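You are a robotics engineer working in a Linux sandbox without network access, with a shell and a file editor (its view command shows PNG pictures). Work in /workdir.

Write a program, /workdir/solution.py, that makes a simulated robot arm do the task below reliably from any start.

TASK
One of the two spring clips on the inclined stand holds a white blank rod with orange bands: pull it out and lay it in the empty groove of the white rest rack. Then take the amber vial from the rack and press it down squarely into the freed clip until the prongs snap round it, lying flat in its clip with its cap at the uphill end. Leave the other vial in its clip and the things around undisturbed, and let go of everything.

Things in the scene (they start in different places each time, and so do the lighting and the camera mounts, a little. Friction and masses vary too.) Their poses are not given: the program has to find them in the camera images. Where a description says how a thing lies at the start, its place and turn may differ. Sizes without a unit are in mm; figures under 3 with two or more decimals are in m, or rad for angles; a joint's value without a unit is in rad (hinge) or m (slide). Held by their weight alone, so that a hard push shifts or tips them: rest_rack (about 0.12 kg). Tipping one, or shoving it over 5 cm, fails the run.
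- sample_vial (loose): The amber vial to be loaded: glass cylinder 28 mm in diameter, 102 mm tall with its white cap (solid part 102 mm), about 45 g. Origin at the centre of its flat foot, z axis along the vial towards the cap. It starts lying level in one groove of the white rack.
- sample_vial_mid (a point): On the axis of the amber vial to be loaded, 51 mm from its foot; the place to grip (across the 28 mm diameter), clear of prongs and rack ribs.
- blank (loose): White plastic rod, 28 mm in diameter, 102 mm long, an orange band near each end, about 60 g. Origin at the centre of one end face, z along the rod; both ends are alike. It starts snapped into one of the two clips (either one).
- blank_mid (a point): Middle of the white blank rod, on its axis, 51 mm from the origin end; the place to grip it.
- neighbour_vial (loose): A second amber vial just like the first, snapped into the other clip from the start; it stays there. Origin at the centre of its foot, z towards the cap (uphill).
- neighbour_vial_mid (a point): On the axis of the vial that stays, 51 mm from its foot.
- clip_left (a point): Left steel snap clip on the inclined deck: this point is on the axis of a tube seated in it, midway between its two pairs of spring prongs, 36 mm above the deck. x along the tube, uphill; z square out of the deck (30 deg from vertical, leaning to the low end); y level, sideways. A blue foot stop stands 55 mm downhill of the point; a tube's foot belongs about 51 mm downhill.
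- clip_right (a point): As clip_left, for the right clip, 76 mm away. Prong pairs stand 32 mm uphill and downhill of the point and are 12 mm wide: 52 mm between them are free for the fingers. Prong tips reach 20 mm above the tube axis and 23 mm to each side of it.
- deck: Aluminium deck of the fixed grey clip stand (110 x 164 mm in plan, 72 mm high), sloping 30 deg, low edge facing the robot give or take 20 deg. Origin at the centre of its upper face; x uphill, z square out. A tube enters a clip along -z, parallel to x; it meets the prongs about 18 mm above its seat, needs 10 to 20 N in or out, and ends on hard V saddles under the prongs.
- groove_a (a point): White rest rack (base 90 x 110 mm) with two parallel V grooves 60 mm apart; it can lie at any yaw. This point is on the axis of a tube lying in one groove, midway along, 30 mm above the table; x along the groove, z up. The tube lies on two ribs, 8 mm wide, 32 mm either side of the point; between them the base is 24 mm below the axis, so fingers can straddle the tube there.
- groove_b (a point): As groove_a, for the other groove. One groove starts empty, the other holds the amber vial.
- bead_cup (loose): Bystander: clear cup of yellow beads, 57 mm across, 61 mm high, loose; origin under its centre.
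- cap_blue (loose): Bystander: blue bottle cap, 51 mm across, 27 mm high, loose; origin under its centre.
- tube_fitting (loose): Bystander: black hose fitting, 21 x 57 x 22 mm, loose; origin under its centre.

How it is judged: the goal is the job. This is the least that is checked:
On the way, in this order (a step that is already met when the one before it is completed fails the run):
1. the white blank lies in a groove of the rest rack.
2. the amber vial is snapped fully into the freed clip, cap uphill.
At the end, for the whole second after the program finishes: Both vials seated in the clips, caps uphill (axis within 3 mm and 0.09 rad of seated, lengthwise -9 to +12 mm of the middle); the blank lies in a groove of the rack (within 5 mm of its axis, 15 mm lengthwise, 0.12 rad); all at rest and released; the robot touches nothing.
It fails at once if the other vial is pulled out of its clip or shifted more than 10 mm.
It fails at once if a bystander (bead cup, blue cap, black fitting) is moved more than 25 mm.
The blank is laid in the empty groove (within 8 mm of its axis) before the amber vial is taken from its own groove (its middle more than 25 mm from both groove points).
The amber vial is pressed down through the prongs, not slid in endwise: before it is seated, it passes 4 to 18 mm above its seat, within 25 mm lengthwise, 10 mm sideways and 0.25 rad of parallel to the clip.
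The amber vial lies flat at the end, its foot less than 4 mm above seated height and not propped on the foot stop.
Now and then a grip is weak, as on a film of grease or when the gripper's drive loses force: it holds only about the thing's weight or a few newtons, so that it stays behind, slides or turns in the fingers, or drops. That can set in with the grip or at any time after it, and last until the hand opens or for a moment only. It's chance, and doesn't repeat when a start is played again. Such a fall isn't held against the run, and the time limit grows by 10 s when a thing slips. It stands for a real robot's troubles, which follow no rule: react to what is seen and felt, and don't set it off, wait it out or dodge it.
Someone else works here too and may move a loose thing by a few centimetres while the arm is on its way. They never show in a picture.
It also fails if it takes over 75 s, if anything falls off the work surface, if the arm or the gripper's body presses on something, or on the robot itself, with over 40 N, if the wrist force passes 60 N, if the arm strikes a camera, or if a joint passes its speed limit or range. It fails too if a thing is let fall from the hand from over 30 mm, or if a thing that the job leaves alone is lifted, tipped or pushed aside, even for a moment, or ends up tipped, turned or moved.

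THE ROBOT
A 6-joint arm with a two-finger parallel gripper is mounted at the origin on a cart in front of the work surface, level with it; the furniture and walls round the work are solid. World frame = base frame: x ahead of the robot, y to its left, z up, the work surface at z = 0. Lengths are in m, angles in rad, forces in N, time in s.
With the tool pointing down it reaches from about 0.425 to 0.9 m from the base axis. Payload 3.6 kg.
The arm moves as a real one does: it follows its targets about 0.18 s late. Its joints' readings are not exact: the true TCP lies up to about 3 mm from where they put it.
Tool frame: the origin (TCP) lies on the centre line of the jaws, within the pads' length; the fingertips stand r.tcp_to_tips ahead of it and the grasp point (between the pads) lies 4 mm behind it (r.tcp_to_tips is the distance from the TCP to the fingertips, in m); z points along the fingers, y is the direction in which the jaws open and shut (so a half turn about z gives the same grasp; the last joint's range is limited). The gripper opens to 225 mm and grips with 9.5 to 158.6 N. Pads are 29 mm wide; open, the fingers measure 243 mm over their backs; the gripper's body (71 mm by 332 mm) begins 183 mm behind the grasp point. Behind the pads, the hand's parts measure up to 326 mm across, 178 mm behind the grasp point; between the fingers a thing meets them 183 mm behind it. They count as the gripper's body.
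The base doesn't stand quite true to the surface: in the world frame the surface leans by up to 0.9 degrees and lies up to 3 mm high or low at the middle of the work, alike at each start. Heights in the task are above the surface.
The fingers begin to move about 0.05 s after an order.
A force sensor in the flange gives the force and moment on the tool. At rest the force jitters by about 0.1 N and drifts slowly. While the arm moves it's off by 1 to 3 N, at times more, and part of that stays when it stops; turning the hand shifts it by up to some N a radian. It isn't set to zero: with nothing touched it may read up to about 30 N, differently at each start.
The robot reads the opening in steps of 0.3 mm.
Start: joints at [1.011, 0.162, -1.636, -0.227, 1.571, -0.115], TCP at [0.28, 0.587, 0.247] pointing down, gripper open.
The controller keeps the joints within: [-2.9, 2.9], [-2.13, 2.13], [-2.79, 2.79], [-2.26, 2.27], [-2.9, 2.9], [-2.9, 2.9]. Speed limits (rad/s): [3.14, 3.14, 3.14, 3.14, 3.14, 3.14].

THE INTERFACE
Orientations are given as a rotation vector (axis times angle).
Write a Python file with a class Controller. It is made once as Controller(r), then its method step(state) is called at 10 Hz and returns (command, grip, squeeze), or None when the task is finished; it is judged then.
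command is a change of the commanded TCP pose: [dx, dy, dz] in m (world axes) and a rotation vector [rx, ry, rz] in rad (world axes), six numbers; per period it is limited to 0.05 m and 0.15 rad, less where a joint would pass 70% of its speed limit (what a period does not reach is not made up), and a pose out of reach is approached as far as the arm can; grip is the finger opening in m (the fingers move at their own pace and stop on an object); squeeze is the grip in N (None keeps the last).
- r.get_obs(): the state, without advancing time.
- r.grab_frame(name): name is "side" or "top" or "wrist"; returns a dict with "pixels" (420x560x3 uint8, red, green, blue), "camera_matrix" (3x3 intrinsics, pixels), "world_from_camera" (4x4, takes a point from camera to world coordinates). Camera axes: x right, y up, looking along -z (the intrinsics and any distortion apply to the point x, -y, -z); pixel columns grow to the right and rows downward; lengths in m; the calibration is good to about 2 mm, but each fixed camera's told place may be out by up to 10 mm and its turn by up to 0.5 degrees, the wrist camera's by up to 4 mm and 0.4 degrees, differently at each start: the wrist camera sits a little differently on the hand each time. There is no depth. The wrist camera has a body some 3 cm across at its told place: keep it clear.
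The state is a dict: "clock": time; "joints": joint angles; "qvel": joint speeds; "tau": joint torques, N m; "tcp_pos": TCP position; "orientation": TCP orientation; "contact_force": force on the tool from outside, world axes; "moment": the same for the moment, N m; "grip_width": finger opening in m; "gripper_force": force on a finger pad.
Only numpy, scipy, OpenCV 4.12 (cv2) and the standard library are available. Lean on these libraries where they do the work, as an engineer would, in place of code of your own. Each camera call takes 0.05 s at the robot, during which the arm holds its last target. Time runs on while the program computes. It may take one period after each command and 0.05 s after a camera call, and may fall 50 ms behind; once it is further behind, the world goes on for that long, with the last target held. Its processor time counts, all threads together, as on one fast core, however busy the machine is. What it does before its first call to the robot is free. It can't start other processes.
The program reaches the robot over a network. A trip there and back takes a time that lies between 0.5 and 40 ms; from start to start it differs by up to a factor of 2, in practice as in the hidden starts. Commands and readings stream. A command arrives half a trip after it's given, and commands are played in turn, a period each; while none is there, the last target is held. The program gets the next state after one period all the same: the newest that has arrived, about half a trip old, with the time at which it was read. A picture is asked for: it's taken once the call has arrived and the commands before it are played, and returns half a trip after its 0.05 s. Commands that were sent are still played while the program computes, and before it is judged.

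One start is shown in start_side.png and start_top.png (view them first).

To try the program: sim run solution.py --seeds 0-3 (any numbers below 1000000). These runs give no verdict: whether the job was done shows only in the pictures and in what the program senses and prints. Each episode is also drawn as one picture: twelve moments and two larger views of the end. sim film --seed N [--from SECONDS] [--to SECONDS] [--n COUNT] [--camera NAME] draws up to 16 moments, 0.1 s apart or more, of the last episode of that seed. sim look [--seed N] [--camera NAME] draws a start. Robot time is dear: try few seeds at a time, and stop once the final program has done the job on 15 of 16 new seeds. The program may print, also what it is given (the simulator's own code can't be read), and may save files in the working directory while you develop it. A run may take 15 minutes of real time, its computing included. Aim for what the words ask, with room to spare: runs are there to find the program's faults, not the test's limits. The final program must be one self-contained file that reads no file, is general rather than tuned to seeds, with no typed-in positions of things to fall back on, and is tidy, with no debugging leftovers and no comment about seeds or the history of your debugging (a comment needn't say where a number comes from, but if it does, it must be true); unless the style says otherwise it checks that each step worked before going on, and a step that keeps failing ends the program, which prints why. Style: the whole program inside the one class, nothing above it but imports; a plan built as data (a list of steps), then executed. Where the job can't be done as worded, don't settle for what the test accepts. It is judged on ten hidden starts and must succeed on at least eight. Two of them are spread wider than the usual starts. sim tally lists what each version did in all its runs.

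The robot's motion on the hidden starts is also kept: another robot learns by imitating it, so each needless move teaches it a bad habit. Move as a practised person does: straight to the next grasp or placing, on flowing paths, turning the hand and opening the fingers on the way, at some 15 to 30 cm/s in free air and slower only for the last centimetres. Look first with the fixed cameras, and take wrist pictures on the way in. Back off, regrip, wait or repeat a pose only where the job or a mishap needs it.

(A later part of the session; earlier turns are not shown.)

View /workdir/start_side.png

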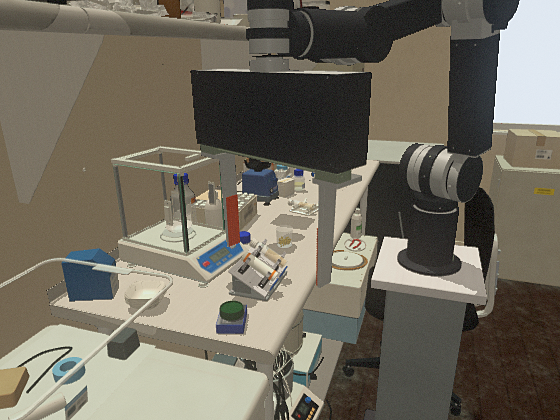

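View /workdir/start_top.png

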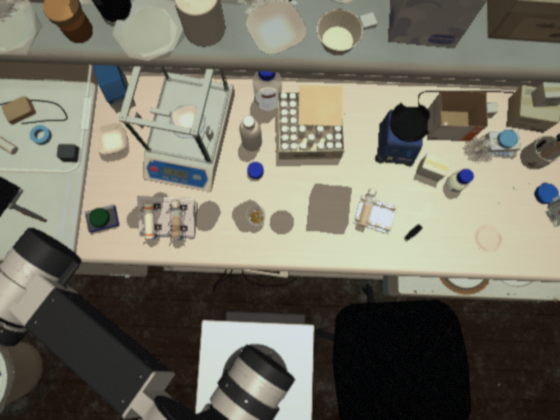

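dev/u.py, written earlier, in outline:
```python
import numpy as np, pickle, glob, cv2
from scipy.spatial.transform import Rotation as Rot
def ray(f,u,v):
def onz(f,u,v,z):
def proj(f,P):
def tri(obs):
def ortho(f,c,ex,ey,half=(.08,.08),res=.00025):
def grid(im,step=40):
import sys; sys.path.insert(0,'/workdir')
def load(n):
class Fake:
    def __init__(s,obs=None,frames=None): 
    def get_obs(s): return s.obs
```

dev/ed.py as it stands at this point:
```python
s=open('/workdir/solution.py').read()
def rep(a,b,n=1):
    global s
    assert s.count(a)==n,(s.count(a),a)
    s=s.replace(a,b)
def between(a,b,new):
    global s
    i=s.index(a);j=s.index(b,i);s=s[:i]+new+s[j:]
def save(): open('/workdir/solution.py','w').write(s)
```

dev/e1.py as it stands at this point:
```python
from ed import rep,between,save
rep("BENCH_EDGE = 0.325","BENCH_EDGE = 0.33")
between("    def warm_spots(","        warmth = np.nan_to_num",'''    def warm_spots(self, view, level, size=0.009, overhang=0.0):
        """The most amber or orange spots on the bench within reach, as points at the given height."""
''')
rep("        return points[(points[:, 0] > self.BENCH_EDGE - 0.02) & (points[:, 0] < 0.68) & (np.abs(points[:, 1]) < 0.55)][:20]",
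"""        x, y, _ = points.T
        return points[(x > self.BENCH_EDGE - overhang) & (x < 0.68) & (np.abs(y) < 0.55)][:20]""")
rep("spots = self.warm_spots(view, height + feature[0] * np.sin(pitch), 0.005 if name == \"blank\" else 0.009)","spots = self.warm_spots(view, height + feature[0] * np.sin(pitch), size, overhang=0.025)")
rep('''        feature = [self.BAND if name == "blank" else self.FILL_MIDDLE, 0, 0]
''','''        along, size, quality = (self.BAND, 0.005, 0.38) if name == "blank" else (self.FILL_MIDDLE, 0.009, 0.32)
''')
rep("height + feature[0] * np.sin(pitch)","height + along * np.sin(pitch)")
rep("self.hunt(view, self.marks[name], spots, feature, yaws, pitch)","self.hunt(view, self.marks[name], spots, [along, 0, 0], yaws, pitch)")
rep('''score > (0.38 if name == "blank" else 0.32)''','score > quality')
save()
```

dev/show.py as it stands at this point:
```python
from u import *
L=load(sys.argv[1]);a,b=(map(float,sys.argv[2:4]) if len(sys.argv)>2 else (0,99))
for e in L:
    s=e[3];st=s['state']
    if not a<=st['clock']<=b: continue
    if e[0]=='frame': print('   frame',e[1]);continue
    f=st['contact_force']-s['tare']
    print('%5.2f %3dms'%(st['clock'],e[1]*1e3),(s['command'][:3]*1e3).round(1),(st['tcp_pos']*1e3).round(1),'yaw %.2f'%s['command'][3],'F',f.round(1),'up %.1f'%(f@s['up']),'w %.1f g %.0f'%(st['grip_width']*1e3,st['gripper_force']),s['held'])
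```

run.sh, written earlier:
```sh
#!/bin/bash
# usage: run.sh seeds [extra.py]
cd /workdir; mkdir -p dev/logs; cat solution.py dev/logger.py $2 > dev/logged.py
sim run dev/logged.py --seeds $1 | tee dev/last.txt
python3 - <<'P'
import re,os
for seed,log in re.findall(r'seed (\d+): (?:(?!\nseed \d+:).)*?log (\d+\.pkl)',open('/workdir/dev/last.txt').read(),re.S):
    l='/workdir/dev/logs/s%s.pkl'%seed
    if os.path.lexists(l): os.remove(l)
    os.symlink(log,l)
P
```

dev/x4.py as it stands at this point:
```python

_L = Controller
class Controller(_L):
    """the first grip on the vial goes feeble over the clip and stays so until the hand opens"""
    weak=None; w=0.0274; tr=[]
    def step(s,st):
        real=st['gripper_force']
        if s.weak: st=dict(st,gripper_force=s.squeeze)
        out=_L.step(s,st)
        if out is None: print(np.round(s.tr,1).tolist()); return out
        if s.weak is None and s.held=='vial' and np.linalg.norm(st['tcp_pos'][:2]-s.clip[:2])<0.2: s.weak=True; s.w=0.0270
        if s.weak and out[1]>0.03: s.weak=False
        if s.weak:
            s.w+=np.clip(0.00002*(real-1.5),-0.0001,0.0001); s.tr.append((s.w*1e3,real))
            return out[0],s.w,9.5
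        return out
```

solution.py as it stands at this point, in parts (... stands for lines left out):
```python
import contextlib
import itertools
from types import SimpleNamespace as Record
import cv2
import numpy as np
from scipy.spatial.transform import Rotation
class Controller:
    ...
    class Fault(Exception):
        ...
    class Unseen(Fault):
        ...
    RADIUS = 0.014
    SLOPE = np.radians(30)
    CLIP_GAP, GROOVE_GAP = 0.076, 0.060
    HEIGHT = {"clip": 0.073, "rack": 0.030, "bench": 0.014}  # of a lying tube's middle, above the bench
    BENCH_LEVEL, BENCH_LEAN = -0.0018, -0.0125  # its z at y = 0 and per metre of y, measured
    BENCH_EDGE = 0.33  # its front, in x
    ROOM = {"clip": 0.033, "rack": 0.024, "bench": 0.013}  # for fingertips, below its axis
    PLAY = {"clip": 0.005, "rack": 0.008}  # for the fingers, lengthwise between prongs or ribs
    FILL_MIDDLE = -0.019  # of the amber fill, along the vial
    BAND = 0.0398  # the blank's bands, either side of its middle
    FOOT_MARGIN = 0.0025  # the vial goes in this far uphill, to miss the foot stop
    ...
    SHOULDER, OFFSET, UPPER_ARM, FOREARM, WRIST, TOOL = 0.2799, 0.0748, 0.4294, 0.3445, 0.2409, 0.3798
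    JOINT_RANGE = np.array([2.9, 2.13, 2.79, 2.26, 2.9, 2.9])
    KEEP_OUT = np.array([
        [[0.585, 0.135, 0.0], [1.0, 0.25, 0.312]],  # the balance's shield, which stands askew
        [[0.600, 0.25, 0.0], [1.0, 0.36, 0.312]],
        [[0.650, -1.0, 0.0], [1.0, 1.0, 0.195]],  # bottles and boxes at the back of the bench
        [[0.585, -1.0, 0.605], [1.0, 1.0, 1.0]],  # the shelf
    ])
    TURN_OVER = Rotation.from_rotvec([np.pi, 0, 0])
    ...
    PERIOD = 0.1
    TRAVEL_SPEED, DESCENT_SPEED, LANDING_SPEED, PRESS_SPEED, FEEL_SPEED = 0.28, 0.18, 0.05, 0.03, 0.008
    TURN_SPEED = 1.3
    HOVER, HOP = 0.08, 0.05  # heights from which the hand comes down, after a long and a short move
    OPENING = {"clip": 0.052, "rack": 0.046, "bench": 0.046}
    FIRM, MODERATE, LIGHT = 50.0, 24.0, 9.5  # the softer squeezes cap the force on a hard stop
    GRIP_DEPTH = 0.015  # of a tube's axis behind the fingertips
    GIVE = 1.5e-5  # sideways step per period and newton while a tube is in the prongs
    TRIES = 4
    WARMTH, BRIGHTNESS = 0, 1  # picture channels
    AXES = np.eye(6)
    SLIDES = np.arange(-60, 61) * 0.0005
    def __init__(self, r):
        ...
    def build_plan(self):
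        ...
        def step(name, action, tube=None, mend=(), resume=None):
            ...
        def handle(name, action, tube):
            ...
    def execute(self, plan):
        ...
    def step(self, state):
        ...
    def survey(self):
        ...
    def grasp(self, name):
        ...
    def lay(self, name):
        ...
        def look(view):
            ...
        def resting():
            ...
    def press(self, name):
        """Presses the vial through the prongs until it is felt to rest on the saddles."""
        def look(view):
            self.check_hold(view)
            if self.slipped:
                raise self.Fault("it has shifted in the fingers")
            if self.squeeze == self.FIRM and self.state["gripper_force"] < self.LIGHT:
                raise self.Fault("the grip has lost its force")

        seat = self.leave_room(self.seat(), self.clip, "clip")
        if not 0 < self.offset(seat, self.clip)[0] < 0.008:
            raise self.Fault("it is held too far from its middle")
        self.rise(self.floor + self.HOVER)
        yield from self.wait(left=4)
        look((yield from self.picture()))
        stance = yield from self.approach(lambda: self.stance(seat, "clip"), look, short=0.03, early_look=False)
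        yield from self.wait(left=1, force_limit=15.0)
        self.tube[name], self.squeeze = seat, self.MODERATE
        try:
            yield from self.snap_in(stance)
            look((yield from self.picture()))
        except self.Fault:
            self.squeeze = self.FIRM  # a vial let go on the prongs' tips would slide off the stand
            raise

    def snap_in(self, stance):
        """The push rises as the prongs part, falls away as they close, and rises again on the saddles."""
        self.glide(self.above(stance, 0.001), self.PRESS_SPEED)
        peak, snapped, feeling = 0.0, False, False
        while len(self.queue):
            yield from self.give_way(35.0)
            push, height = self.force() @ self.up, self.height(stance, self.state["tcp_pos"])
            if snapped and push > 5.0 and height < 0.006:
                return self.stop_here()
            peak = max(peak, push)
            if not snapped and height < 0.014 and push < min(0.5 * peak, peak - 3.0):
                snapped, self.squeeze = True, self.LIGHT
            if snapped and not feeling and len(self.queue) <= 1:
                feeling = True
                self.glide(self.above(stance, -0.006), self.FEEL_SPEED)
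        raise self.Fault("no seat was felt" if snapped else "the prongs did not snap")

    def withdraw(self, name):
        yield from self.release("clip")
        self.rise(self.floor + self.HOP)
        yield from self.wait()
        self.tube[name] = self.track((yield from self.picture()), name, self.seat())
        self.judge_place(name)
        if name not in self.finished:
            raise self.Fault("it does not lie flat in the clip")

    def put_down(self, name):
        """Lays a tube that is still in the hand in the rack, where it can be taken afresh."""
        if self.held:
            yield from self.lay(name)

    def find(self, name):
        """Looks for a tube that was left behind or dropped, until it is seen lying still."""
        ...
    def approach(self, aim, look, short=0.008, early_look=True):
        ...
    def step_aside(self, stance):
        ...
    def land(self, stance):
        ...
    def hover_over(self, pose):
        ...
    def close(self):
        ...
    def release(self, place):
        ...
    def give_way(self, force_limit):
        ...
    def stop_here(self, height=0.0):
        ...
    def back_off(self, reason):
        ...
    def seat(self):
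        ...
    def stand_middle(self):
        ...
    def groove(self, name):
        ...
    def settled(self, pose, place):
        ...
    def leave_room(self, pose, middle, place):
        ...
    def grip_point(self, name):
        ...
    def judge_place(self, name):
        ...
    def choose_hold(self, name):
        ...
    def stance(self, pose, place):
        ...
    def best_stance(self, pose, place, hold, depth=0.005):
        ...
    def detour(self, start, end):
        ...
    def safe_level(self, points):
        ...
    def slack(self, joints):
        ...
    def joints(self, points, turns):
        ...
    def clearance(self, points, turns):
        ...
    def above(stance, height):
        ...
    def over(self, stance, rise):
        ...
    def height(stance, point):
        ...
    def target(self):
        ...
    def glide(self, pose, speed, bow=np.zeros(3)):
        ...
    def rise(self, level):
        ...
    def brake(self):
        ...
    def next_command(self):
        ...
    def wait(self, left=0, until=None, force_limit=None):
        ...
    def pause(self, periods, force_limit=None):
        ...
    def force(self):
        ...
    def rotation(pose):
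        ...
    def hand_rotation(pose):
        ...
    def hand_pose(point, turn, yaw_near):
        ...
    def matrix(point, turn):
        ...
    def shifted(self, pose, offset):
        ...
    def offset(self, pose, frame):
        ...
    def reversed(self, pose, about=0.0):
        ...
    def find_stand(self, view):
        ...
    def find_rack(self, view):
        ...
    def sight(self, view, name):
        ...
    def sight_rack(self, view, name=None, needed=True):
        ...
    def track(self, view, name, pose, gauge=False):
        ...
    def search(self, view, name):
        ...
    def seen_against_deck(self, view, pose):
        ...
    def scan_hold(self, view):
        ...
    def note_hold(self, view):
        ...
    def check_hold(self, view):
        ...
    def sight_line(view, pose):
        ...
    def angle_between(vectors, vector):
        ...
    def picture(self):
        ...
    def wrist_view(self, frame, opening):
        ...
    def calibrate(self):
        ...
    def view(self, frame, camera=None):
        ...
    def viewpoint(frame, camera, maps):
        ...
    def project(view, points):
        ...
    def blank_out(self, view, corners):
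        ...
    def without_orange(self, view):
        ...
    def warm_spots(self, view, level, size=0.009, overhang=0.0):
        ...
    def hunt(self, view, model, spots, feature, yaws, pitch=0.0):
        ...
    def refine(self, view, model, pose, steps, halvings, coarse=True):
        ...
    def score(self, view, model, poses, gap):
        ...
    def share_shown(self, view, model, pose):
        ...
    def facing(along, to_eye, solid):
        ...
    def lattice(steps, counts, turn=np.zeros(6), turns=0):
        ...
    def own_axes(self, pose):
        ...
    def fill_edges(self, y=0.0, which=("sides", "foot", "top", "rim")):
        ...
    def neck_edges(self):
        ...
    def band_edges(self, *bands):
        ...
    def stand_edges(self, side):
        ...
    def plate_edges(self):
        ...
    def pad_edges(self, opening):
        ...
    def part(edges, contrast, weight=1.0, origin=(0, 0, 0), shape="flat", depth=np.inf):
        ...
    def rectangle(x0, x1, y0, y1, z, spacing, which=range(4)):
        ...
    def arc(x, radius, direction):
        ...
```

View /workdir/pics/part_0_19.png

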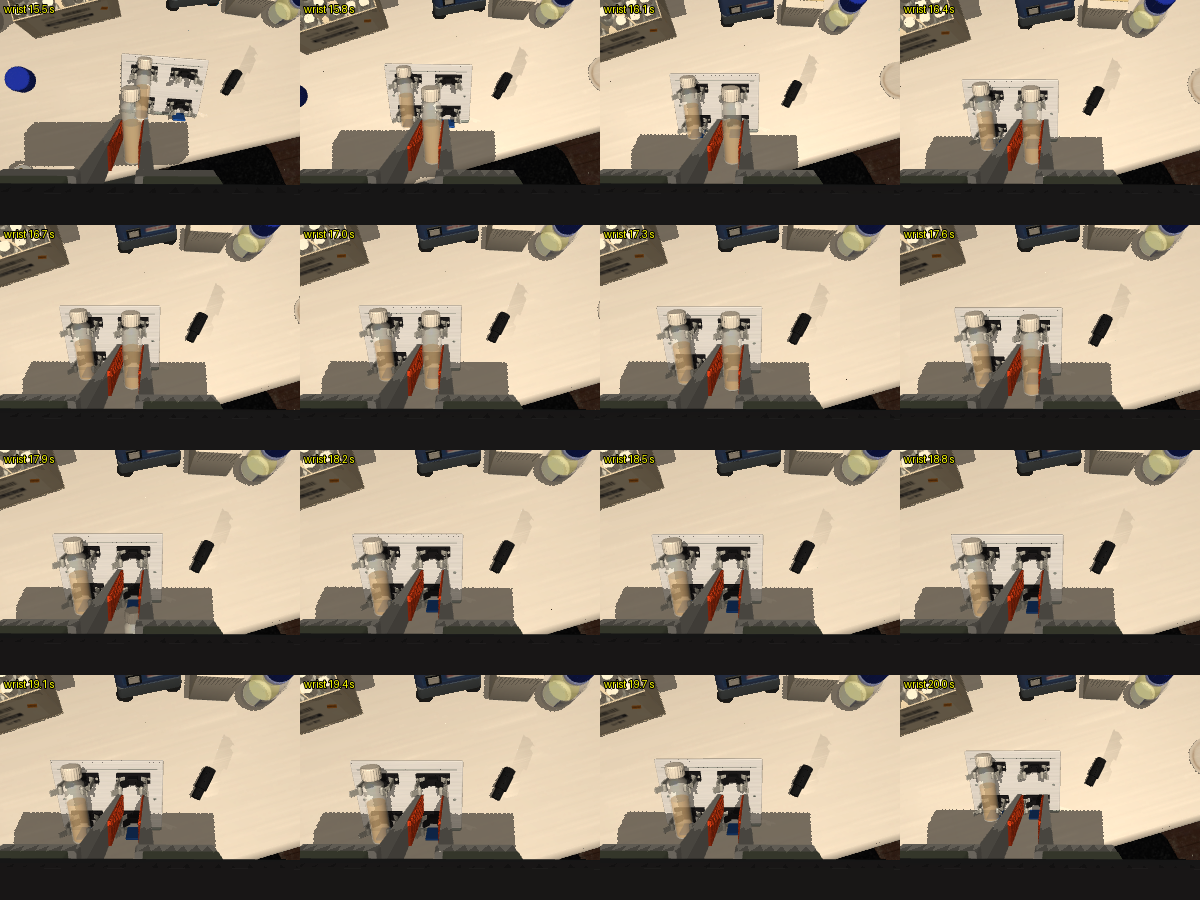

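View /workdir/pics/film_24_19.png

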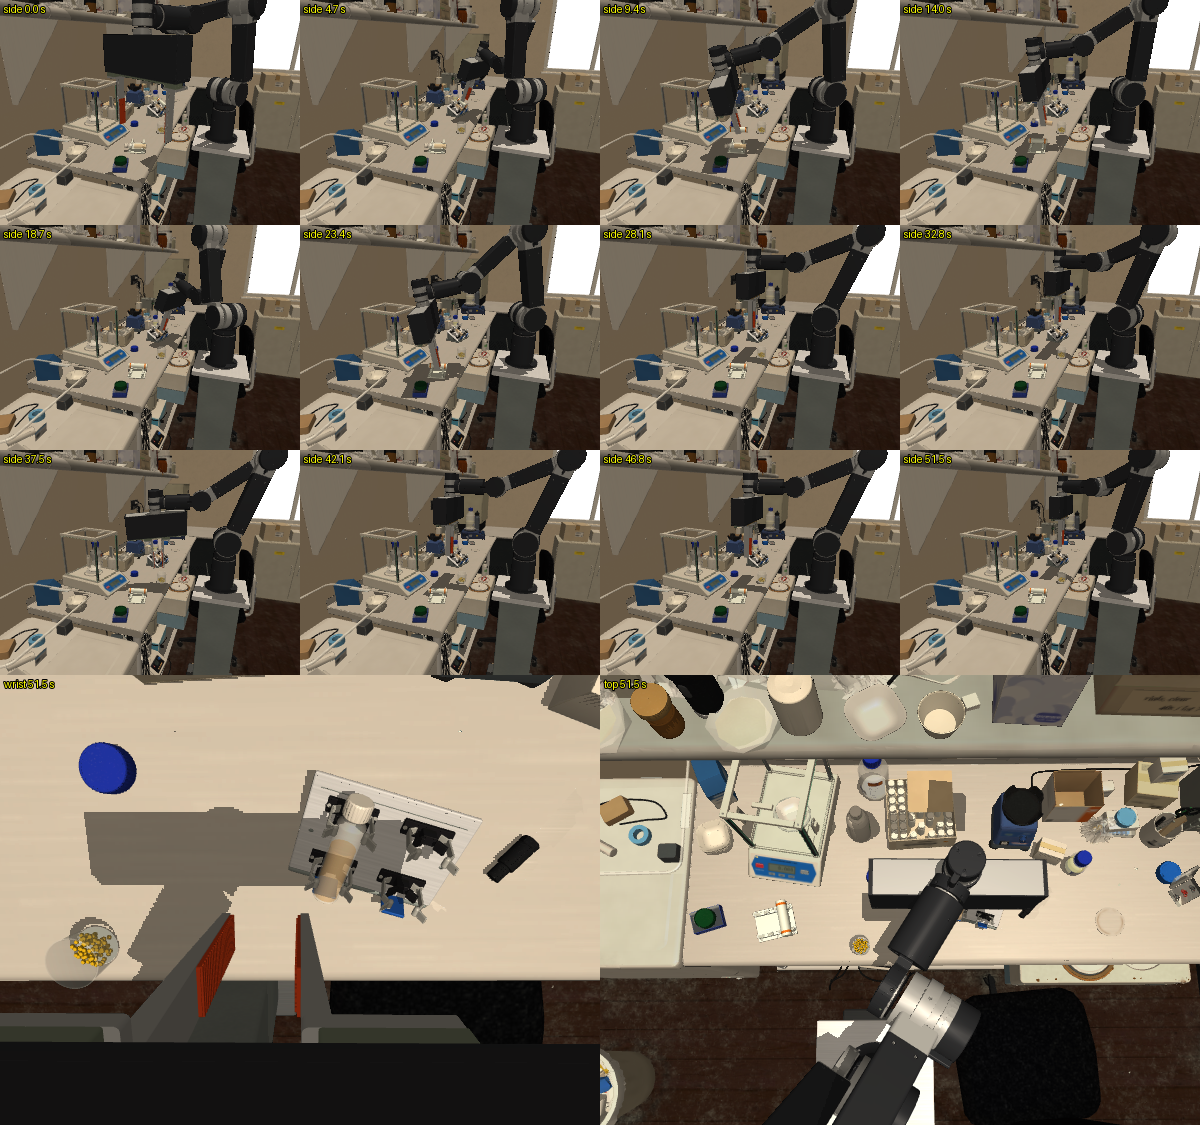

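```bash
cd /workdir/dev; cat > t_p.py <<'E'
from u import *
from solution import Controller as C
c=C(Fake())
for n in sys.argv[1:]:
    S=[e[3] for e in load(n) if e[0]=='step'];rows=[]
    for s in S:
        if s['held']=='vial' and 'clip' in s and s.get('squeeze',50)<30 and np.linalg.norm(s['state']['tcp_pos']-s['clip'][:3])<.06:
            up=s['up'];h=(s['state']['tcp_pos']-s['clip'][:3])@up+ (c.hand_rotation(s['command']).apply(s['hold'][:3]))@up
            rows.append('%s%.0f:%.1f'%('*' if s['squeeze']<10 else '',h*1e3,(s['state']['contact_force']-s['tare'])@up))
        elif rows: print(n,' '.join(rows));rows=[]
E
python3 t_p.py 3 4 5 6 7 8 9 10 11 12 13 14 15 16 19
```

```text
3 41:-2.5 35:-2.9 32:-1.8 31:-2.0 29:-1.5 28:-1.5 25:-1.4 22:-1.1 20:-1.1 17:5.4 14:7.3 11:5.5 *8:2.6 *6:-1.7 *4:-4.4 *2:-4.4 *2:-4.5 *1:-5.0 *1:-4.7 *1:-4.4 *-0:-3.8 *-1:0.2 *-1:17.6
4 42:-3.2 36:-2.7 33:-2.1 31:-1.8 30:-1.6 28:-1.4 25:-1.9 22:-0.9 19:-1.3 17:7.4 14:7.6 11:4.9 *8:1.0 *5:-2.6 *3:-4.6 *2:-4.3 *2:-4.6 *1:-4.1 *1:-3.9 *1:-4.0 *-0:3.3 *-1:14.4
5 42:-0.9 36:-0.1 33:0.4 31:0.6 30:0.1 28:1.1 25:0.5 23:0.2 20:0.6 17:6.3 14:8.3 11:7.4 8:4.2 *6:1.0 *4:-2.3 *2:-2.7 *2:-3.1 *1:-3.0 *1:-3.1 *0:-2.9 *-0:-2.5 *-1:-2.1 *-1:7.7
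6 43:-1.7 37:-1.3 34:-1.3 31:-1.0 30:-0.9 28:-0.7 25:-0.2 22:-0.3 19:0.6 17:6.8 14:7.3 11:4.1 *8:0.7 *5:-3.0 *3:-3.9 *2:-4.6 *2:-4.8 *1:-4.3 *1:-3.7 *1:-0.1 *-0:8.2
10 41:-2.0 35:-2.4 33:-2.0 31:-1.2 29:-1.5 28:-1.5 25:-1.5 22:-1.7 19:6.3 17:6.8 14:4.8 *11:1.1 *8:-2.4 *5:-4.0 *3:-4.8 *2:2.9 *2:10.4
10 41:-2.9 35:-2.2 33:-2.1 31:-1.6 30:-0.6 28:-1.6 25:-1.1 22:-1.1 19:4.7 17:6.3 14:5.3 *11:2.5 *8:-1.4 *5:-3.8 *3:-4.6 *2:-4.3 *2:-0.8 *1:7.8
10 41:-1.8 35:-1.7 33:-1.8 31:-1.3 29:-0.6 28:-0.5 25:-0.5 22:-0.6 19:5.0 17:7.0 14:5.7 *11:2.3 *8:-2.1 *5:-4.6 *3:-4.7 *2:-4.1 *2:0.4 *1:9.0
10 41:-1.6 35:-2.2 33:-1.9 31:-1.3 30:-0.9 28:-0.8 25:1.5 22:6.8 20:6.4 17:3.3 *14:-0.0 *11:-3.2 *8:-3.3 *5:10.2
11 43:-2.1 37:-2.9 33:-2.5 31:-1.2 30:-1.5 28:-1.6 25:-1.7 22:-1.5 20:5.3 17:6.6 14:4.6 *11:1.1 *8:-2.8 *5:-4.8 *3:-4.7 *2:-0.6 *2:10.1
12 41:-2.3 35:-2.1 32:-1.0 31:-0.4 29:-0.2 28:-0.6 25:-1.2 22:-1.4 19:-1.1 17:1.5 14:7.6 11:7.6 8:4.8 *6:1.7 *4:-0.6 *2:-2.5 *2:-3.1 *1:-3.4 *1:-3.5 *1:-3.5 *-0:-3.4 *-1:-4.0 *-2:-3.4 *-2:-0.8 *-3:19.1
12 41:-2.8 35:-1.4 32:-1.1 31:-1.1 29:-1.2 27:-1.0 25:-1.2 22:-1.7 19:1.6 17:7.8 14:6.5 11:4.8 *8:1.2 *5:-2.7 *4:-4.2 *2:-4.7 *2:-4.2 *1:-4.0 *1:-3.5 *1:-0.9 *0:17.7
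13 41:-3.0 35:-2.3 33:-1.2 31:-1.2 29:-0.8 27:-0.6 25:-1.1 22:-1.0 19:-1.2 17:5.8 14:6.7 11:5.2 *8:1.4 *5:-1.5 *3:-4.3 *2:-4.8 *2:-4.8 *1:-5.0 *1:-4.7 *1:-5.0 *-0:-4.0 *-1:-1.3 *-1:14.0
14 43:-2.2 37:-1.3 34:-1.3 31:-1.6 30:-0.6 28:-0.1 25:-0.4 22:-0.5 20:5.5 17:7.0 14:5.6 *11:3.1 *8:-1.2 *5:-3.7 *3:-4.6 *2:-3.3 *2:-0.7 *2:1.4 *1:10.1
15 43:-1.9 37:-1.9 34:-1.7 32:-1.6 30:-1.2 28:-1.4 25:-1.7 22:-2.0 19:5.3 17:6.4 14:5.4 *11:1.7 *8:-2.4 *5:-4.6 *3:-5.1 *2:-4.1 *2:2.3 *1:8.7
16 43:-2.3 37:-1.4 33:-1.1 31:-1.1 30:-0.9 28:0.0 25:-0.7 22:-0.7 19:0.3 17:6.8 14:7.8 11:5.8 *8:2.1 *6:-1.3 *4:-3.6 *2:-3.6 *2:-3.6 *1:-3.5 *1:-3.4 *1:-1.9 *0:1.3 *-0:14.2
19 42:-2.2 37:-1.6 33:-1.0 31:-0.8 30:-0.8 28:-0.6 25:-1.1 22:1.6 20:2.4 17:1.8 14:1.3 *11:-0.7 *8:-1.2 *5:-0.9 *3:-0.9 *2:-0.4 *2:-0.6 *1:-0.7 *1:-0.5 *0:-0.5 *-0:-0.6 *-1:-0.5 *-2:-0.3 *-3:-0.2 *-3:-0.3 *-4:-0.2 *-5:-0.7 *-5:-0.5
```

```bash
cd /workdir/dev && cat > e1.py <<'E'
from ed import rep,between,save
rep("        self.tube[name], self.squeeze = seat, self.MODERATE\n","        self.tube[name] = seat\n")
between('''    def snap_in(self''','''    def withdraw''','''    def snap_in(self, stance):
        """The push rises as the prongs part, falls away as they close, and rises again on the saddles.

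        The squeeze is eased only once the grip has borne the prongs' push.
        """
        self.glide(self.above(stance, 0.001), self.PRESS_SPEED)
        idle, peak, snapped, feeling = [self.force() @ self.up], 0.0, False, False
        while len(self.queue):
            yield from self.give_way(35.0)
            height = self.height(stance, self.state["tcp_pos"])
            if height > 0.025:
                idle.append(self.force() @ self.up)
            push = self.force() @ self.up - np.median(idle)
            peak = max(peak, push)
            if snapped:
                if push > 5.0 and height < 0.006:
                    return self.stop_here()
                if not feeling and len(self.queue) <= 1:
                    feeling = True
                    self.glide(self.above(stance, -0.006), self.FEEL_SPEED)
            elif peak > 5.0:
                snapped = height < 0.014 and push < 0.55 * peak
                self.squeeze = self.LIGHT if snapped else self.MODERATE
            elif height < 0.009:
                yield from self.back_off("the grip does not bear the prongs' push")
        raise self.Fault("no seat was felt" if snapped else "the prongs did not snap")

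''')
save()
E
python3 e1.py; cat > x4.py <<'E'

_L = Controller
class Controller(_L):
    """the first grip on the vial goes feeble over the clip and stays so until the hand opens"""
    weak=None; w=0.0274; tr=[]; z=None
    def step(s,st):
        real=st['gripper_force']
        if s.weak: st=dict(st,gripper_force=s.squeeze)
        out=_L.step(s,st)
        if out is None: print(np.round(s.tr,1).tolist()); return out
        if s.weak is None and s.held=='vial' and np.linalg.norm(st['tcp_pos'][:2]-s.clip[:2])<0.2: s.weak=True; s.w=0.0270
        if s.weak and out[1]>0.03: s.weak=False
        if s.weak:
            s.w+=np.clip(0.00002*(real-1.9),-0.0001,0.0001)
            h=(s.command[:3]-s.clip[:3])@s.up
            if 0<h<0.016 and out[0][2]<0: s.w+=out[0][2]*0.009
            if real<0.2: s.w-=0.002
            s.tr.append((s.w*1e3,real))
            return out[0],s.w,9.5
        return out
E
cd ..; dev/run.sh 19 dev/x4.py
```

```text
seed 19: ran (32.84 s, 0.14 s of it while the program computed)
  peaks (forces smoothed over 0.04 s; joint_speed as a share of its limit): {'wrist_N': 18.43, 'joint_speed': 0.29}
  printed:
    log 1799223427595.pkl
    18.1 s: could not press the vial into the clip: it has shifted in the fingers
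    Done: the blank lies in the rack and the vial is seated in the clip.
    [[27.1, 6.8], [27.2, 9.5], [27.3, 9.5], [27.4, 9.5], [27.5, 9.5], [27.6, 9.5], [27.7, 8.7], [27.8, 6.5], [27.8, 4.3], [27.9, 3.1], [27.9, 2.4], [27.9, 2.1], [27.9, 2.0], [27.9, 2.0], [27.9, 1.9], [27.9, 1.9], [27.9, 1.9], [27.9, 1.9], [27.8, 2.3], [27.8, 2.6], [27.8, 2.9], [27.8, 3.0], [27.8, 3.0], [27.8, 2.0], [25.8, 0.0], [25.9, 9.4], [26.0, 9.5], [26.1, 9.5], [26.2, 9.5], [26.3, 9.5], [26.4, 9.5], [26.5, 9.5], [26.6, 9.5], [26.7, 9.5], [26.8, 9.5], [26.9, 8.3], [27.0, 6.4], [27.0, 4.7], [27.1, 3.6], [27.1, 2.9], [27.1, 2.6], [27.1, 0.9], [27.1, 1.5], [27.1, 1.7], [27.1, 1.8], [27.1, 1.8], [27.1, 1.9], [27.1, 1.9], [27.1, 1.9], [27.1, 1.9], [27.1, 1.9], [27.1, 1.9], [27.1, 1.9], [27.1, 1.9], [27.1, 1.9], [27.1, 1.9], [27.1, 1.9], [27.1, 1.9], [27.1, 1.9], [27.1, 1.9], [27.1, 1.9], [27.1, 1.9], [27.1, 1.9], [27.1, 1.9], [27.1, 1.9], [27.1, 1.9], [27.1, 1.9], [27.1, 1.9], [27.1, 1.9], [27.1, 1.9], [27.1, 1.9], [27.1, 1.9], [27.1, 1.9]]
seed 19 drawn, picture: /workdir/pics/film_25_19.png
1 run
```

```bash
cd /workdir; sim film --seed 19 --from 16.8 --to 25 --n 16 --camera wrist; cd dev; python3 show.py 19 16.8 24 | cut -c1-150
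```

View /workdir/pics/part_1_19.png

```text
picture: /workdir/pics/part_1_19.png
16.80   0ms [ 433.8 -308.6   90.2] [ 432.5 -309.7   96.4] yaw -0.27 F [ 0.6  0.2 -0.6] up -0.8 w 28.0 g 50 vial
16.90   0ms [ 435.2 -309.    87.8] [ 432.9 -309.    94.6] yaw -0.27 F [ 0.7  0.2 -0.9] up -1.1 w 28.0 g 50 vial
17.00   0ms [ 436.6 -309.4   85.3] [ 433.6 -308.8   92.6] yaw -0.27 F [ 1.2  0.8 -1. ] up -1.3 w 28.0 g 50 vial
17.10   0ms [ 438.  -309.8   82.8] [ 434.6 -308.7   90.2] yaw -0.27 F [ 0.6  0.2 -0.7] up -0.8 w 28.0 g 50 vial
17.20   0ms [ 439.4 -310.1   80.3] [ 435.9 -308.9   87.8] yaw -0.27 F [-1.3  1.5  2.6] up 3.1 w 28.0 g 50 vial
17.30   0ms [ 440.8 -310.5   77.8] [ 437.2 -309.4   85.4] yaw -0.27 F [-2.1  1.6  3.8] up 4.5 w 28.0 g 50 vial
17.40   0ms [ 442.1 -310.9   75.2] [ 438.6 -309.8   83. ] yaw -0.27 F [-2.9  1.7  4.2] up 5.2 w 28.0 g 24 vial
17.50   0ms [ 443.5 -311.3   72.9] [ 440.1 -310.2   80.5] yaw -0.27 F [-1.6  1.4  4.6] up 5.0 w 28.0 g 24 vial
17.60   0ms [ 444.6 -311.6   70.9] [ 441.4 -310.5   77.9] yaw -0.27 F [-0.6  0.1  2.7] up 2.6 w 28.0 g 24 vial
17.70   0ms [ 445.3 -311.8   69.7] [ 442.5 -310.6   75. ] yaw -0.27 F [ 1.4  0.3 -1.1] up -1.6 w 28.0 g 24 vial
17.80   1ms [ 445.6 -311.9   69.1] [ 443.5 -310.8   72.7] yaw -0.27 F [-0.1 -0.6  1.6] up 1.4 w 26.9 g 10 vial
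   frame wrist
17.90   7ms [ 444.4 -311.5   71.3] [ 444.4 -311.2   71.2] yaw -0.27 F [-2.8  1.2  4.9] up 5.7 w 26.9 g 10 vial
18.06  13ms [ 443.2 -311.2   73.4] [ 445.  -311.4   70. ] yaw -0.27 F [-2.3  0.5  4.8] up 5.3 w 26.9 g 10 vial
18.16   0ms [ 438.9 -310.    81.1] [ 445.  -311.4   70. ] yaw -0.27 F [-1.7  0.3  3.2] up 3.6 w 26.9 g 50 vial
18.26   0ms [ 431.6 -307.9   94.3] [ 444.5 -310.8   71.4] yaw -0.27 F [-0.9 -3.8 -0.7] up -0.6 w 26.9 g 50 vial
18.36   0ms [ 423.  -305.5  109.7] [ 441.8 -309.1   76. ] yaw -0.27 F [ 2.4 -0.1 -3.5] up -4.1 w 26.9 g 50 vial
18.46   0ms [ 414.5 -303.1  125. ] [ 436.2 -307.9   85.2] yaw -0.27 F [ 2.7  0.2 -2.5] up -3.5 w 26.9 g 50 vial
18.56   0ms [ 407.1 -301.   138.3] [ 427.6 -304.8   96.4] yaw -0.27 F [ 1.7 -1.  -1.3] up -2.1 w 26.9 g 50 vial
18.66  10ms [ 402.9 -298.3  145.9] [ 418.6 -301.   109. ] yaw -0.27 F [ 1.5  0.2 -2.2] up -2.6 w 26.9 g 50 vial
18.76   0ms [ 401.9 -291.8  147.9] [ 411.1 -298.9  122.6] yaw -0.27 F [ 0.6  0.7 -0.3] up -0.5 w 26.9 g 50 vial
18.86   0ms [ 402.2 -278.2  147.6] [ 405.2 -296.3  133.2] yaw -0.26 F [ 0.  -0.4 -0.4] up -0.4 w 26.9 g 50 vial
18.96   0ms [ 402.8 -257.1  147. ] [ 402.2 -291.5  139.5] yaw -0.24 F [-0.9 -0.5 -1.1] up -0.6 w 27.1 g 50 vial
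19.06   0ms [ 403.5 -231.4  146.3] [ 402.3 -284.2  144.3] yaw -0.22 F [ 1.4 -2.9 -2.3] up -3.1 w 27.1 g 50 vial
19.16   0ms [ 404.2 -204.1  145.5] [ 404.3 -271.1  148.4] yaw -0.20 F [ 0.3 -3.  -1.2] up -1.6 w 27.1 g 50 vial
19.26   0ms [ 404.9 -176.9  144.6] [ 405.2 -249.7  148.5] yaw -0.17 F [ 2.8 -0.8 -1.8] up -3.0 w 27.1 g 50 vial
19.36   0ms [ 405.6 -149.7  143.6] [ 406.1 -224.6  147.8] yaw -0.15 F [-0.4  0.4 -1.1] up -0.7 w 27.1 g 50 vial
19.46   0ms [ 406.4 -122.4  142.4] [ 407.1 -198.   147. ] yaw -0.13 F [ 1.2 -0.5  0.4] up -0.3 w 27.1 g 50 vial
19.56   0ms [407.1 -95.2 141.2] [ 407.8 -170.7  145.8] yaw -0.11 F [ 4.1  0.8 -1.5] up -3.2 w 27.1 g 50 vial
19.66   0ms [407.8 -67.9 139.7] [ 406.3 -142.1  141.7] yaw -0.09 F [ 1.7  0.2 -1.4] up -2.0 w 27.1 g 50 vial
19.76   0ms [408.5 -40.7 138.1] [ 404.9 -114.1  138. ] yaw -0.06 F [ 1.3 -0.2 -1.2] up -1.7 w 27.1 g 50 vial
19.86   0ms [409.3 -13.5 136.3] [405.4 -87.2 136.6] yaw -0.04 F [ 2.2 -1.4 -0.5] up -1.7 w 27.1 g 50 vial
19.96   0ms [410.   13.8 134.3] [406.5 -60.4 136.7] yaw -0.02 F [ 1.1  0.7 -0.5] up -0.9 w 27.1 g 50 vial
20.06   0ms [410.7  41.  132.2] [407.8 -33.6 136.5] yaw 0.00 F [ 1.1 -0.3 -0.6] up -1.1 w 27.1 g 50 vial
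20.16   0ms [411.4  68.3 129.8] [408.4  -6.7 134.9] yaw 0.03 F [ 2.9  0.4 -1.4] up -2.5 w 27.1 g 50 vial
20.26   0ms [412.2  95.5 127.3] [409.1  20.3 133.1] yaw 0.05 F [ 2.1  0.2 -2.1] up -2.8 w 27.1 g 50 vial
20.36   0ms [412.9 122.7 124.6] [409.8  47.3 131. ] yaw 0.07 F [ 0.4  2.  -0.4] up -0.3 w 27.1 g 50 vial
20.46   0ms [413.6 150.  121.8] [410.5  74.3 128.8] yaw 0.09 F [ 1.5  1.  -0.6] up -1.1 w 27.1 g 50 vial
20.56   0ms [414.3 177.2 118.8] [411.2 101.3 126.4] yaw 0.11 F [ 1.1  2.7 -2.7] up -2.5 w 27.1 g 50 vial
20.66   0ms [415.  204.5 115.6] [412.1 127.7 123.9] yaw 0.14 F [-1.2  2.3 -1.6] up -0.4 w 27.1 g 50 vial
20.76   0ms [415.8 231.7 112.4] [413.4 153.3 121.5] yaw 0.16 F [ 0.2 -0.4 -2.3] up -2.2 w 27.1 g 50 vial
   frame wrist
20.86   3ms [416.5 258.9 109.1] [414.3 180.4 118.6] yaw 0.18 F [-0.3  2.1 -1.5] up -0.9 w 27.1 g 50 vial
21.02  35ms [416.3 285.4 105.8] [415.1 217.6 114.3] yaw 0.20 F [ 0.6 -1.1 -1.6] up -1.9 w 27.1 g 50 vial
21.12   0ms [415.1 307.7 103. ] [415.8 238.5 111.9] yaw 0.22 F [ 2.3 -0.5 -1. ] up -2.0 w 27.1 g 50 vial
21.22   0ms [414.5 322.  101.2] [416.2 262.7 109.1] yaw 0.23 F [ 1.   1.4 -1.5] up -1.6 w 27.1 g 50 vial
21.32   0ms [414.8 327.9  98.3] [415.7 286.2 106.2] yaw 0.24 F [ 2.4  0.3 -1.9] up -2.0 w 27.1 g 50 vial
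21.42   0ms [415.1 328.2  90.4] [414.9 304.9 103.7] yaw 0.24 F [ 0.8  1.1 -1.3] up -1.2 w 27.1 g 50 vial
21.52   0ms [415.7 326.2  77.1] [414.7 317.2 101. ] yaw 0.24 F [ 1.   2.9 -1. ] up -0.6 w 27.1 g 50 vial
   frame wrist
21.62   3ms [416.3 323.8  61.7] [413.4 322.5  95.1] yaw 0.24 F [ 0.6  0.9 -1.7] up -1.6 w 27.1 g 50 vial
21.78  26ms [417.3 321.   48.3] [418.1 327.3  84.1] yaw 0.23 F [ 0.3 -0.7  0.8] up 0.6 w 27.1 g 50 vial
21.88   0ms [418.5 318.3  39.9] [417.5 327.   73.1] yaw 0.23 F [ 0.2 -1.3  0.4] up 0.2 w 27.1 g 50 vial
21.98   0ms [419.2 316.9  35.3] [417.1 325.8  60.4] yaw 0.23 F [ 0.5 -1.6 -0.6] up -0.8 w 27.1 g 50 vial
22.08   0ms [419.4 316.2  31.1] [417.6 323.6  49.7] yaw 0.23 F [-1.  -0.6 -1.4] up -1.4 w 27.1 g 50 vial
22.18   0ms [419.5 315.4  26.1] [418.3 321.1  41.9] yaw 0.23 F [ 1.  -1.8 -1.1] up -1.4 w 27.1 g 50 vial
22.28   0ms [419.7 314.7  21.2] [418.9 319.1  36. ] yaw 0.23 F [ 0.3  0.  -1. ] up -0.9 w 27.1 g 50 vial
22.38   0ms [419.9 314.   16.9] [419.4 317.6  30.8] yaw 0.23 F [ 0.4 -1.1 -0. ] up -0.2 w 27.1 g 10 vial
22.48   0ms [420.  313.6  14.5] [419.6 316.3  25.7] yaw 0.23 F [ 0.8 -0.9 -0.7] up -0.8 w 27.1 g 10 vial
22.58   0ms [420.  313.5  13.8] [419.7 315.4  21. ] yaw 0.23 F [ 0.1 -0.6 -0.3] up -0.4 w 27.1 g 10 vial
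22.68   0ms [420.  313.5  13.8] [419.7 314.8  17.4] yaw 0.23 F [ 0.4 -0.7 -0.6] up -0.7 w 27.1 g 10 vial
22.78   0ms [420.  313.5  13.8] [419.8 314.4  15.5] yaw 0.23 F [ 0.6 -0.  -0.8] up -0.8 w 27.1 g 10 None
22.88   0ms [419.9 313.9  16.1] [419.9 314.4  14.7] yaw 0.23 F [ 0.4 -0.6  0. ] up -0.1 w 29.4 g 0 None
22.98   0ms [419.6 315.2  24.4] [419.9 314.4  14.6] yaw 0.23 F [ 0.8 -0.4  0.3] up 0.2 w 40.7 g 0 None
23.08   0ms [419.  317.4  38.8] [419.9 314.4  14.6] yaw 0.23 F [ 0.4 -0.4  0.3] up 0.2 w 45.4 g 0 None
   frame wrist
23.18   7ms [418.5 319.6  53.2] [416.5 312.2  15.5] yaw 0.23 F [-0.4 -0.8 -3.6] up -3.7 w 46.0 g 0 None
23.35  78ms [414.3 318.1  62.5] [418.4 314.   31.7] yaw 0.23 F [ 1.3 -0.5 -0.4] up -0.6 w 46.0 g 0 None
23.45   0ms [406.6 312.8  66.9] [418.8 315.4  42.7] yaw 0.25 F [ 3.1 -1.5 -0.8] up -1.1 w 46.0 g 0 None
23.55   1ms [402.8 310.   66. ] [417.3 318.1  54.8] yaw 0.26 F [-0.2  1.8 -2.9] up -2.9 w 46.0 g 0 None
23.65   0ms [402.8 310.   59. ] [413.6 317.1  64.5] yaw 0.26 F [ 0.3 -1.6 -0.1] up -0.1 w 46.0 g 0 None
   frame wrist
23.75   6ms [402.8 310.   46.9] [408.5 313.7  67.1] yaw 0.26 F [ 0.7 -2.9  2.9] up 2.9 w 46.0 g 0 None
23.92  33ms [402.8 310.1  34.8] [404.6 311.4  62.1] yaw 0.26 F [-0.3  0.2 -1.1] up -1.1 w 46.0 g 0 None
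```

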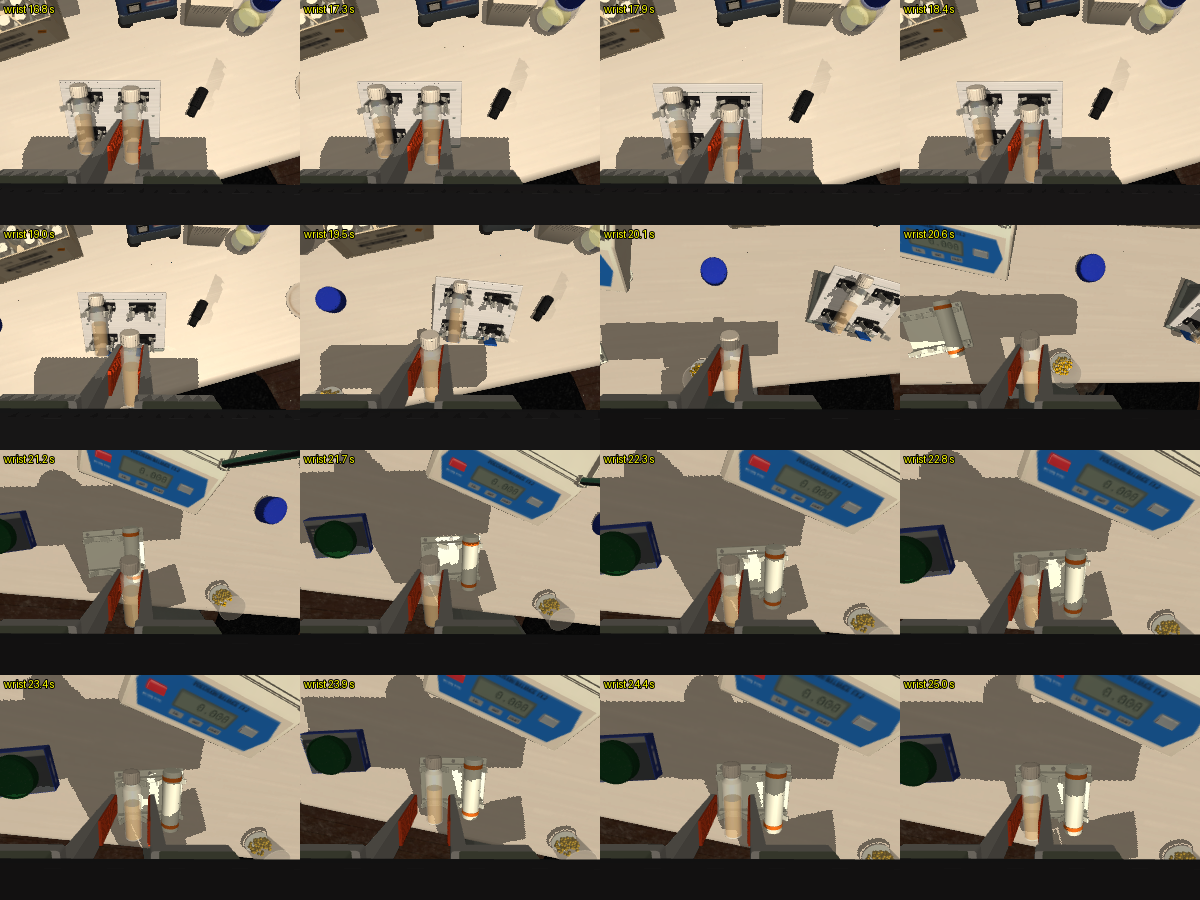

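```bash
cd /workdir/dev; cat > t_pl2.py <<'E'
from u import *
from solution import Controller as C
d=pickle.load(open(glob.glob('start_*')[0],'rb'));out=[]
for n in range(64):
    c=C(Fake());f=dict(d['top']);f['pixels']=cv2.imread(f'top_{n}.png')[...,::-1].copy();v=c.view(f);c.find_stand(v);c.find_rack(v)
    try:
        c.choose_hold('vial');c.choose_hold('blank');h1=c.hold.copy();a=c.stance(c.clip,'clip');c.command=a.pose;b=c.stance(c.groove('blank'),'rack');c.command=b.pose;c.choose_hold('vial');dd=c.stance(c.tube['vial'],'rack');c.command=dd.pose;e=c.stance(c.seat(),'clip')
    except C.Fault as ff: print(n,'infeasible',c.clip,c.rack);continue
    cl=[c.clearance(s.pose[None,:3],c.hand_rotation(s.pose[None]))[0] for s in (a,b,dd,e)]
    out.append([n,h1[3],c.hold[3],*c.clip[[0,1,3]],*c.rack[[0,1,3]],min(cl),abs(b.pose[3]-dd.pose[3]),max(s.cost for s in (a,b,dd,e))])
out=np.array(out);print(out[(out[:,1]>0)|(out[:,2]>0)|(out[:,10]>.4)]);print(out[np.argsort(out[:,9])][:6]);print(np.percentile(out[:,3:9],[0,100],axis=0))
E
python3 t_pl2.py; python3 t_plan.py | tail -32
```

```text
40 infeasible [ 0.411  -0.2597  0.0744 -0.4365  0.5236  0.    ] [0.4683 0.233  0.0253 5.154  0.     0.    ]
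53 infeasible [ 0.4356 -0.2234  0.074   0.1047  0.5236  0.    ] [0.5188 0.3042 0.0244 0.9672 0.     0.    ]
[[28.      3.1416  3.1416  0.4111  0.3228 -0.2268  0.5291 -0.1713  2.8796  0.0688  0.      1.6015]
 [34.      3.1416  3.1416  0.4261  0.3615  0.1397  0.5066 -0.2001  2.6105  0.0438  0.08    1.9581]
 [37.      3.1416  3.1416  0.4587 -0.2763  0.1222  0.4182  0.3237  3.5432  0.0898  0.0052  2.112 ]]
[[32.      0.      0.      0.4932 -0.1454 -0.1047  0.4523  0.3214  1.0822  0.0094  0.0283 10.9738]
 [18.      0.      0.      0.3951 -0.2843 -0.3315  0.4404  0.3085  0.3791  0.0102  0.047   6.7323]
 [43.      0.      0.      0.4108  0.3273  0.2443  0.5705 -0.179   4.7999  0.0114  0.      2.8903]
 [63.      0.      0.      0.4389 -0.2264  0.      0.4195  0.2897  4.8994  0.0118  0.0521  5.0302]
 [56.      0.      0.      0.3955  0.2866  0.1747  0.535  -0.2172  5.4105  0.0126  0.0087  3.7065]
 [58.      0.      0.      0.5271 -0.0829 -0.1918  0.4516  0.3578  3.9968  0.0129  0.0277  2.916 ]]
[[ 0.3701 -0.3368 -0.349   0.363  -0.3328 -0.145 ]
 [ 0.5807  0.3615  0.2968  0.5765  0.3642  5.7646]]
infeasible [ 0.4582 -0.0946 -0.0187] [ 0.4616  0.2247 -1.5322]
infeasible [0.4039 0.2151 0.0889] [ 0.5683 -0.1957  1.0313]
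path [ 0.4639 -0.111   0.3862] [ 0.4574  0.274  -0.4478] [ 0.1766 -0.0192 15.     15.      0.015   6.      0.0139  0.0392  3.1416  3.1416  0.0757]
path [0.4257 0.2579 0.2476] [ 0.4669 -0.1859  2.5604] [ 0.0913  0.0387 18.75   15.      0.0052 21.      6.3754  0.0378  0.      0.      0.0559]
infeasible [ 0.4904 -0.1359 -0.27  ] [ 0.445   0.2573 -1.2954]
infeasible [ 0.4897 -0.1496 -0.167 ] [ 0.4554  0.2494 -1.4607]
infeasible [ 0.4352 -0.0573  0.1806] [0.4629 0.1938 0.3971]
infeasible [ 0.4417 -0.0834  0.1949] [ 0.4574  0.3006 -1.4566]
infeasible [0.4094 0.2534 0.3732] [ 0.565  -0.1243 -0.9923]
infeasible [ 0.5464 -0.0698  0.2437] [ 0.4551  0.2424 -1.1123]
infeasible [0.4058 0.1765 0.1867] [ 0.5202 -0.1621  2.7456]
infeasible [ 0.3863  0.1921 -0.3556] [ 0.5493 -0.217   0.319 ]
infeasible [ 0.4803 -0.173  -0.131 ] [ 0.4664  0.189  -1.5787]
infeasible [ 0.4426 -0.1094  0.1876] [0.4657 0.255  1.0098]
infeasible [ 0.4263 -0.0916  0.0405] [ 0.4589  0.1858 -1.4281]
infeasible [0.4218 0.1912 0.2813] [ 0.5787 -0.1626 -0.4393]
path [ 0.4833 -0.1755  0.2558] [ 0.439   0.1952 -0.0265] [ 0.1876 -0.0047 15.     15.      0.0129  9.      0.0139  0.0404  3.1416  3.1416  0.0757]
infeasible [ 0.3877  0.2307 -0.0143] [ 0.5587 -0.2664 -0.3212]
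infeasible [ 0.4742 -0.1902  0.0387] [0.4681 0.1817 1.1627]
infeasible [ 0.4605 -0.1028 -0.3456] [ 0.4599  0.3298 -1.3773]
path [ 0.4579 -0.2155 -0.3461] [ 0.4069  0.2334 -2.7126] [ 0.1282  0.1019 15.     15.      0.0052 24.      6.3951  0.0463  0.      0.      0.0559]
17
[[ 0.027  -0.0192  0.      0.      0.0052  0.      0.      0.0301  0.      0.      0.01  ]
 [ 0.1088  0.0179  3.75    7.5     0.0097  0.      0.      0.0322  0.      0.      0.01  ]
 [ 0.1353  0.0252 11.25   11.25    0.0122  3.      0.0017  0.0347  0.      0.      0.01  ]
 [ 0.1635  0.0392 15.     15.      0.0144  6.      0.0086  0.038   0.      0.      0.01  ]
 [ 0.1986  0.0565 18.75   18.75    0.015   9.      0.0165  0.0407  0.      0.      0.03  ]
 [ 0.2212  0.068  18.75   18.75    0.015  12.      0.021   0.043   0.      0.      0.0391]
 [ 0.2526  0.0872 22.5    22.5     0.015  15.      0.0299  0.0514  0.      0.      0.0581]
 [ 0.2986  0.1037 22.5    22.5     0.015  24.      6.3951  0.067   3.1416  3.1416  0.0757]]
```

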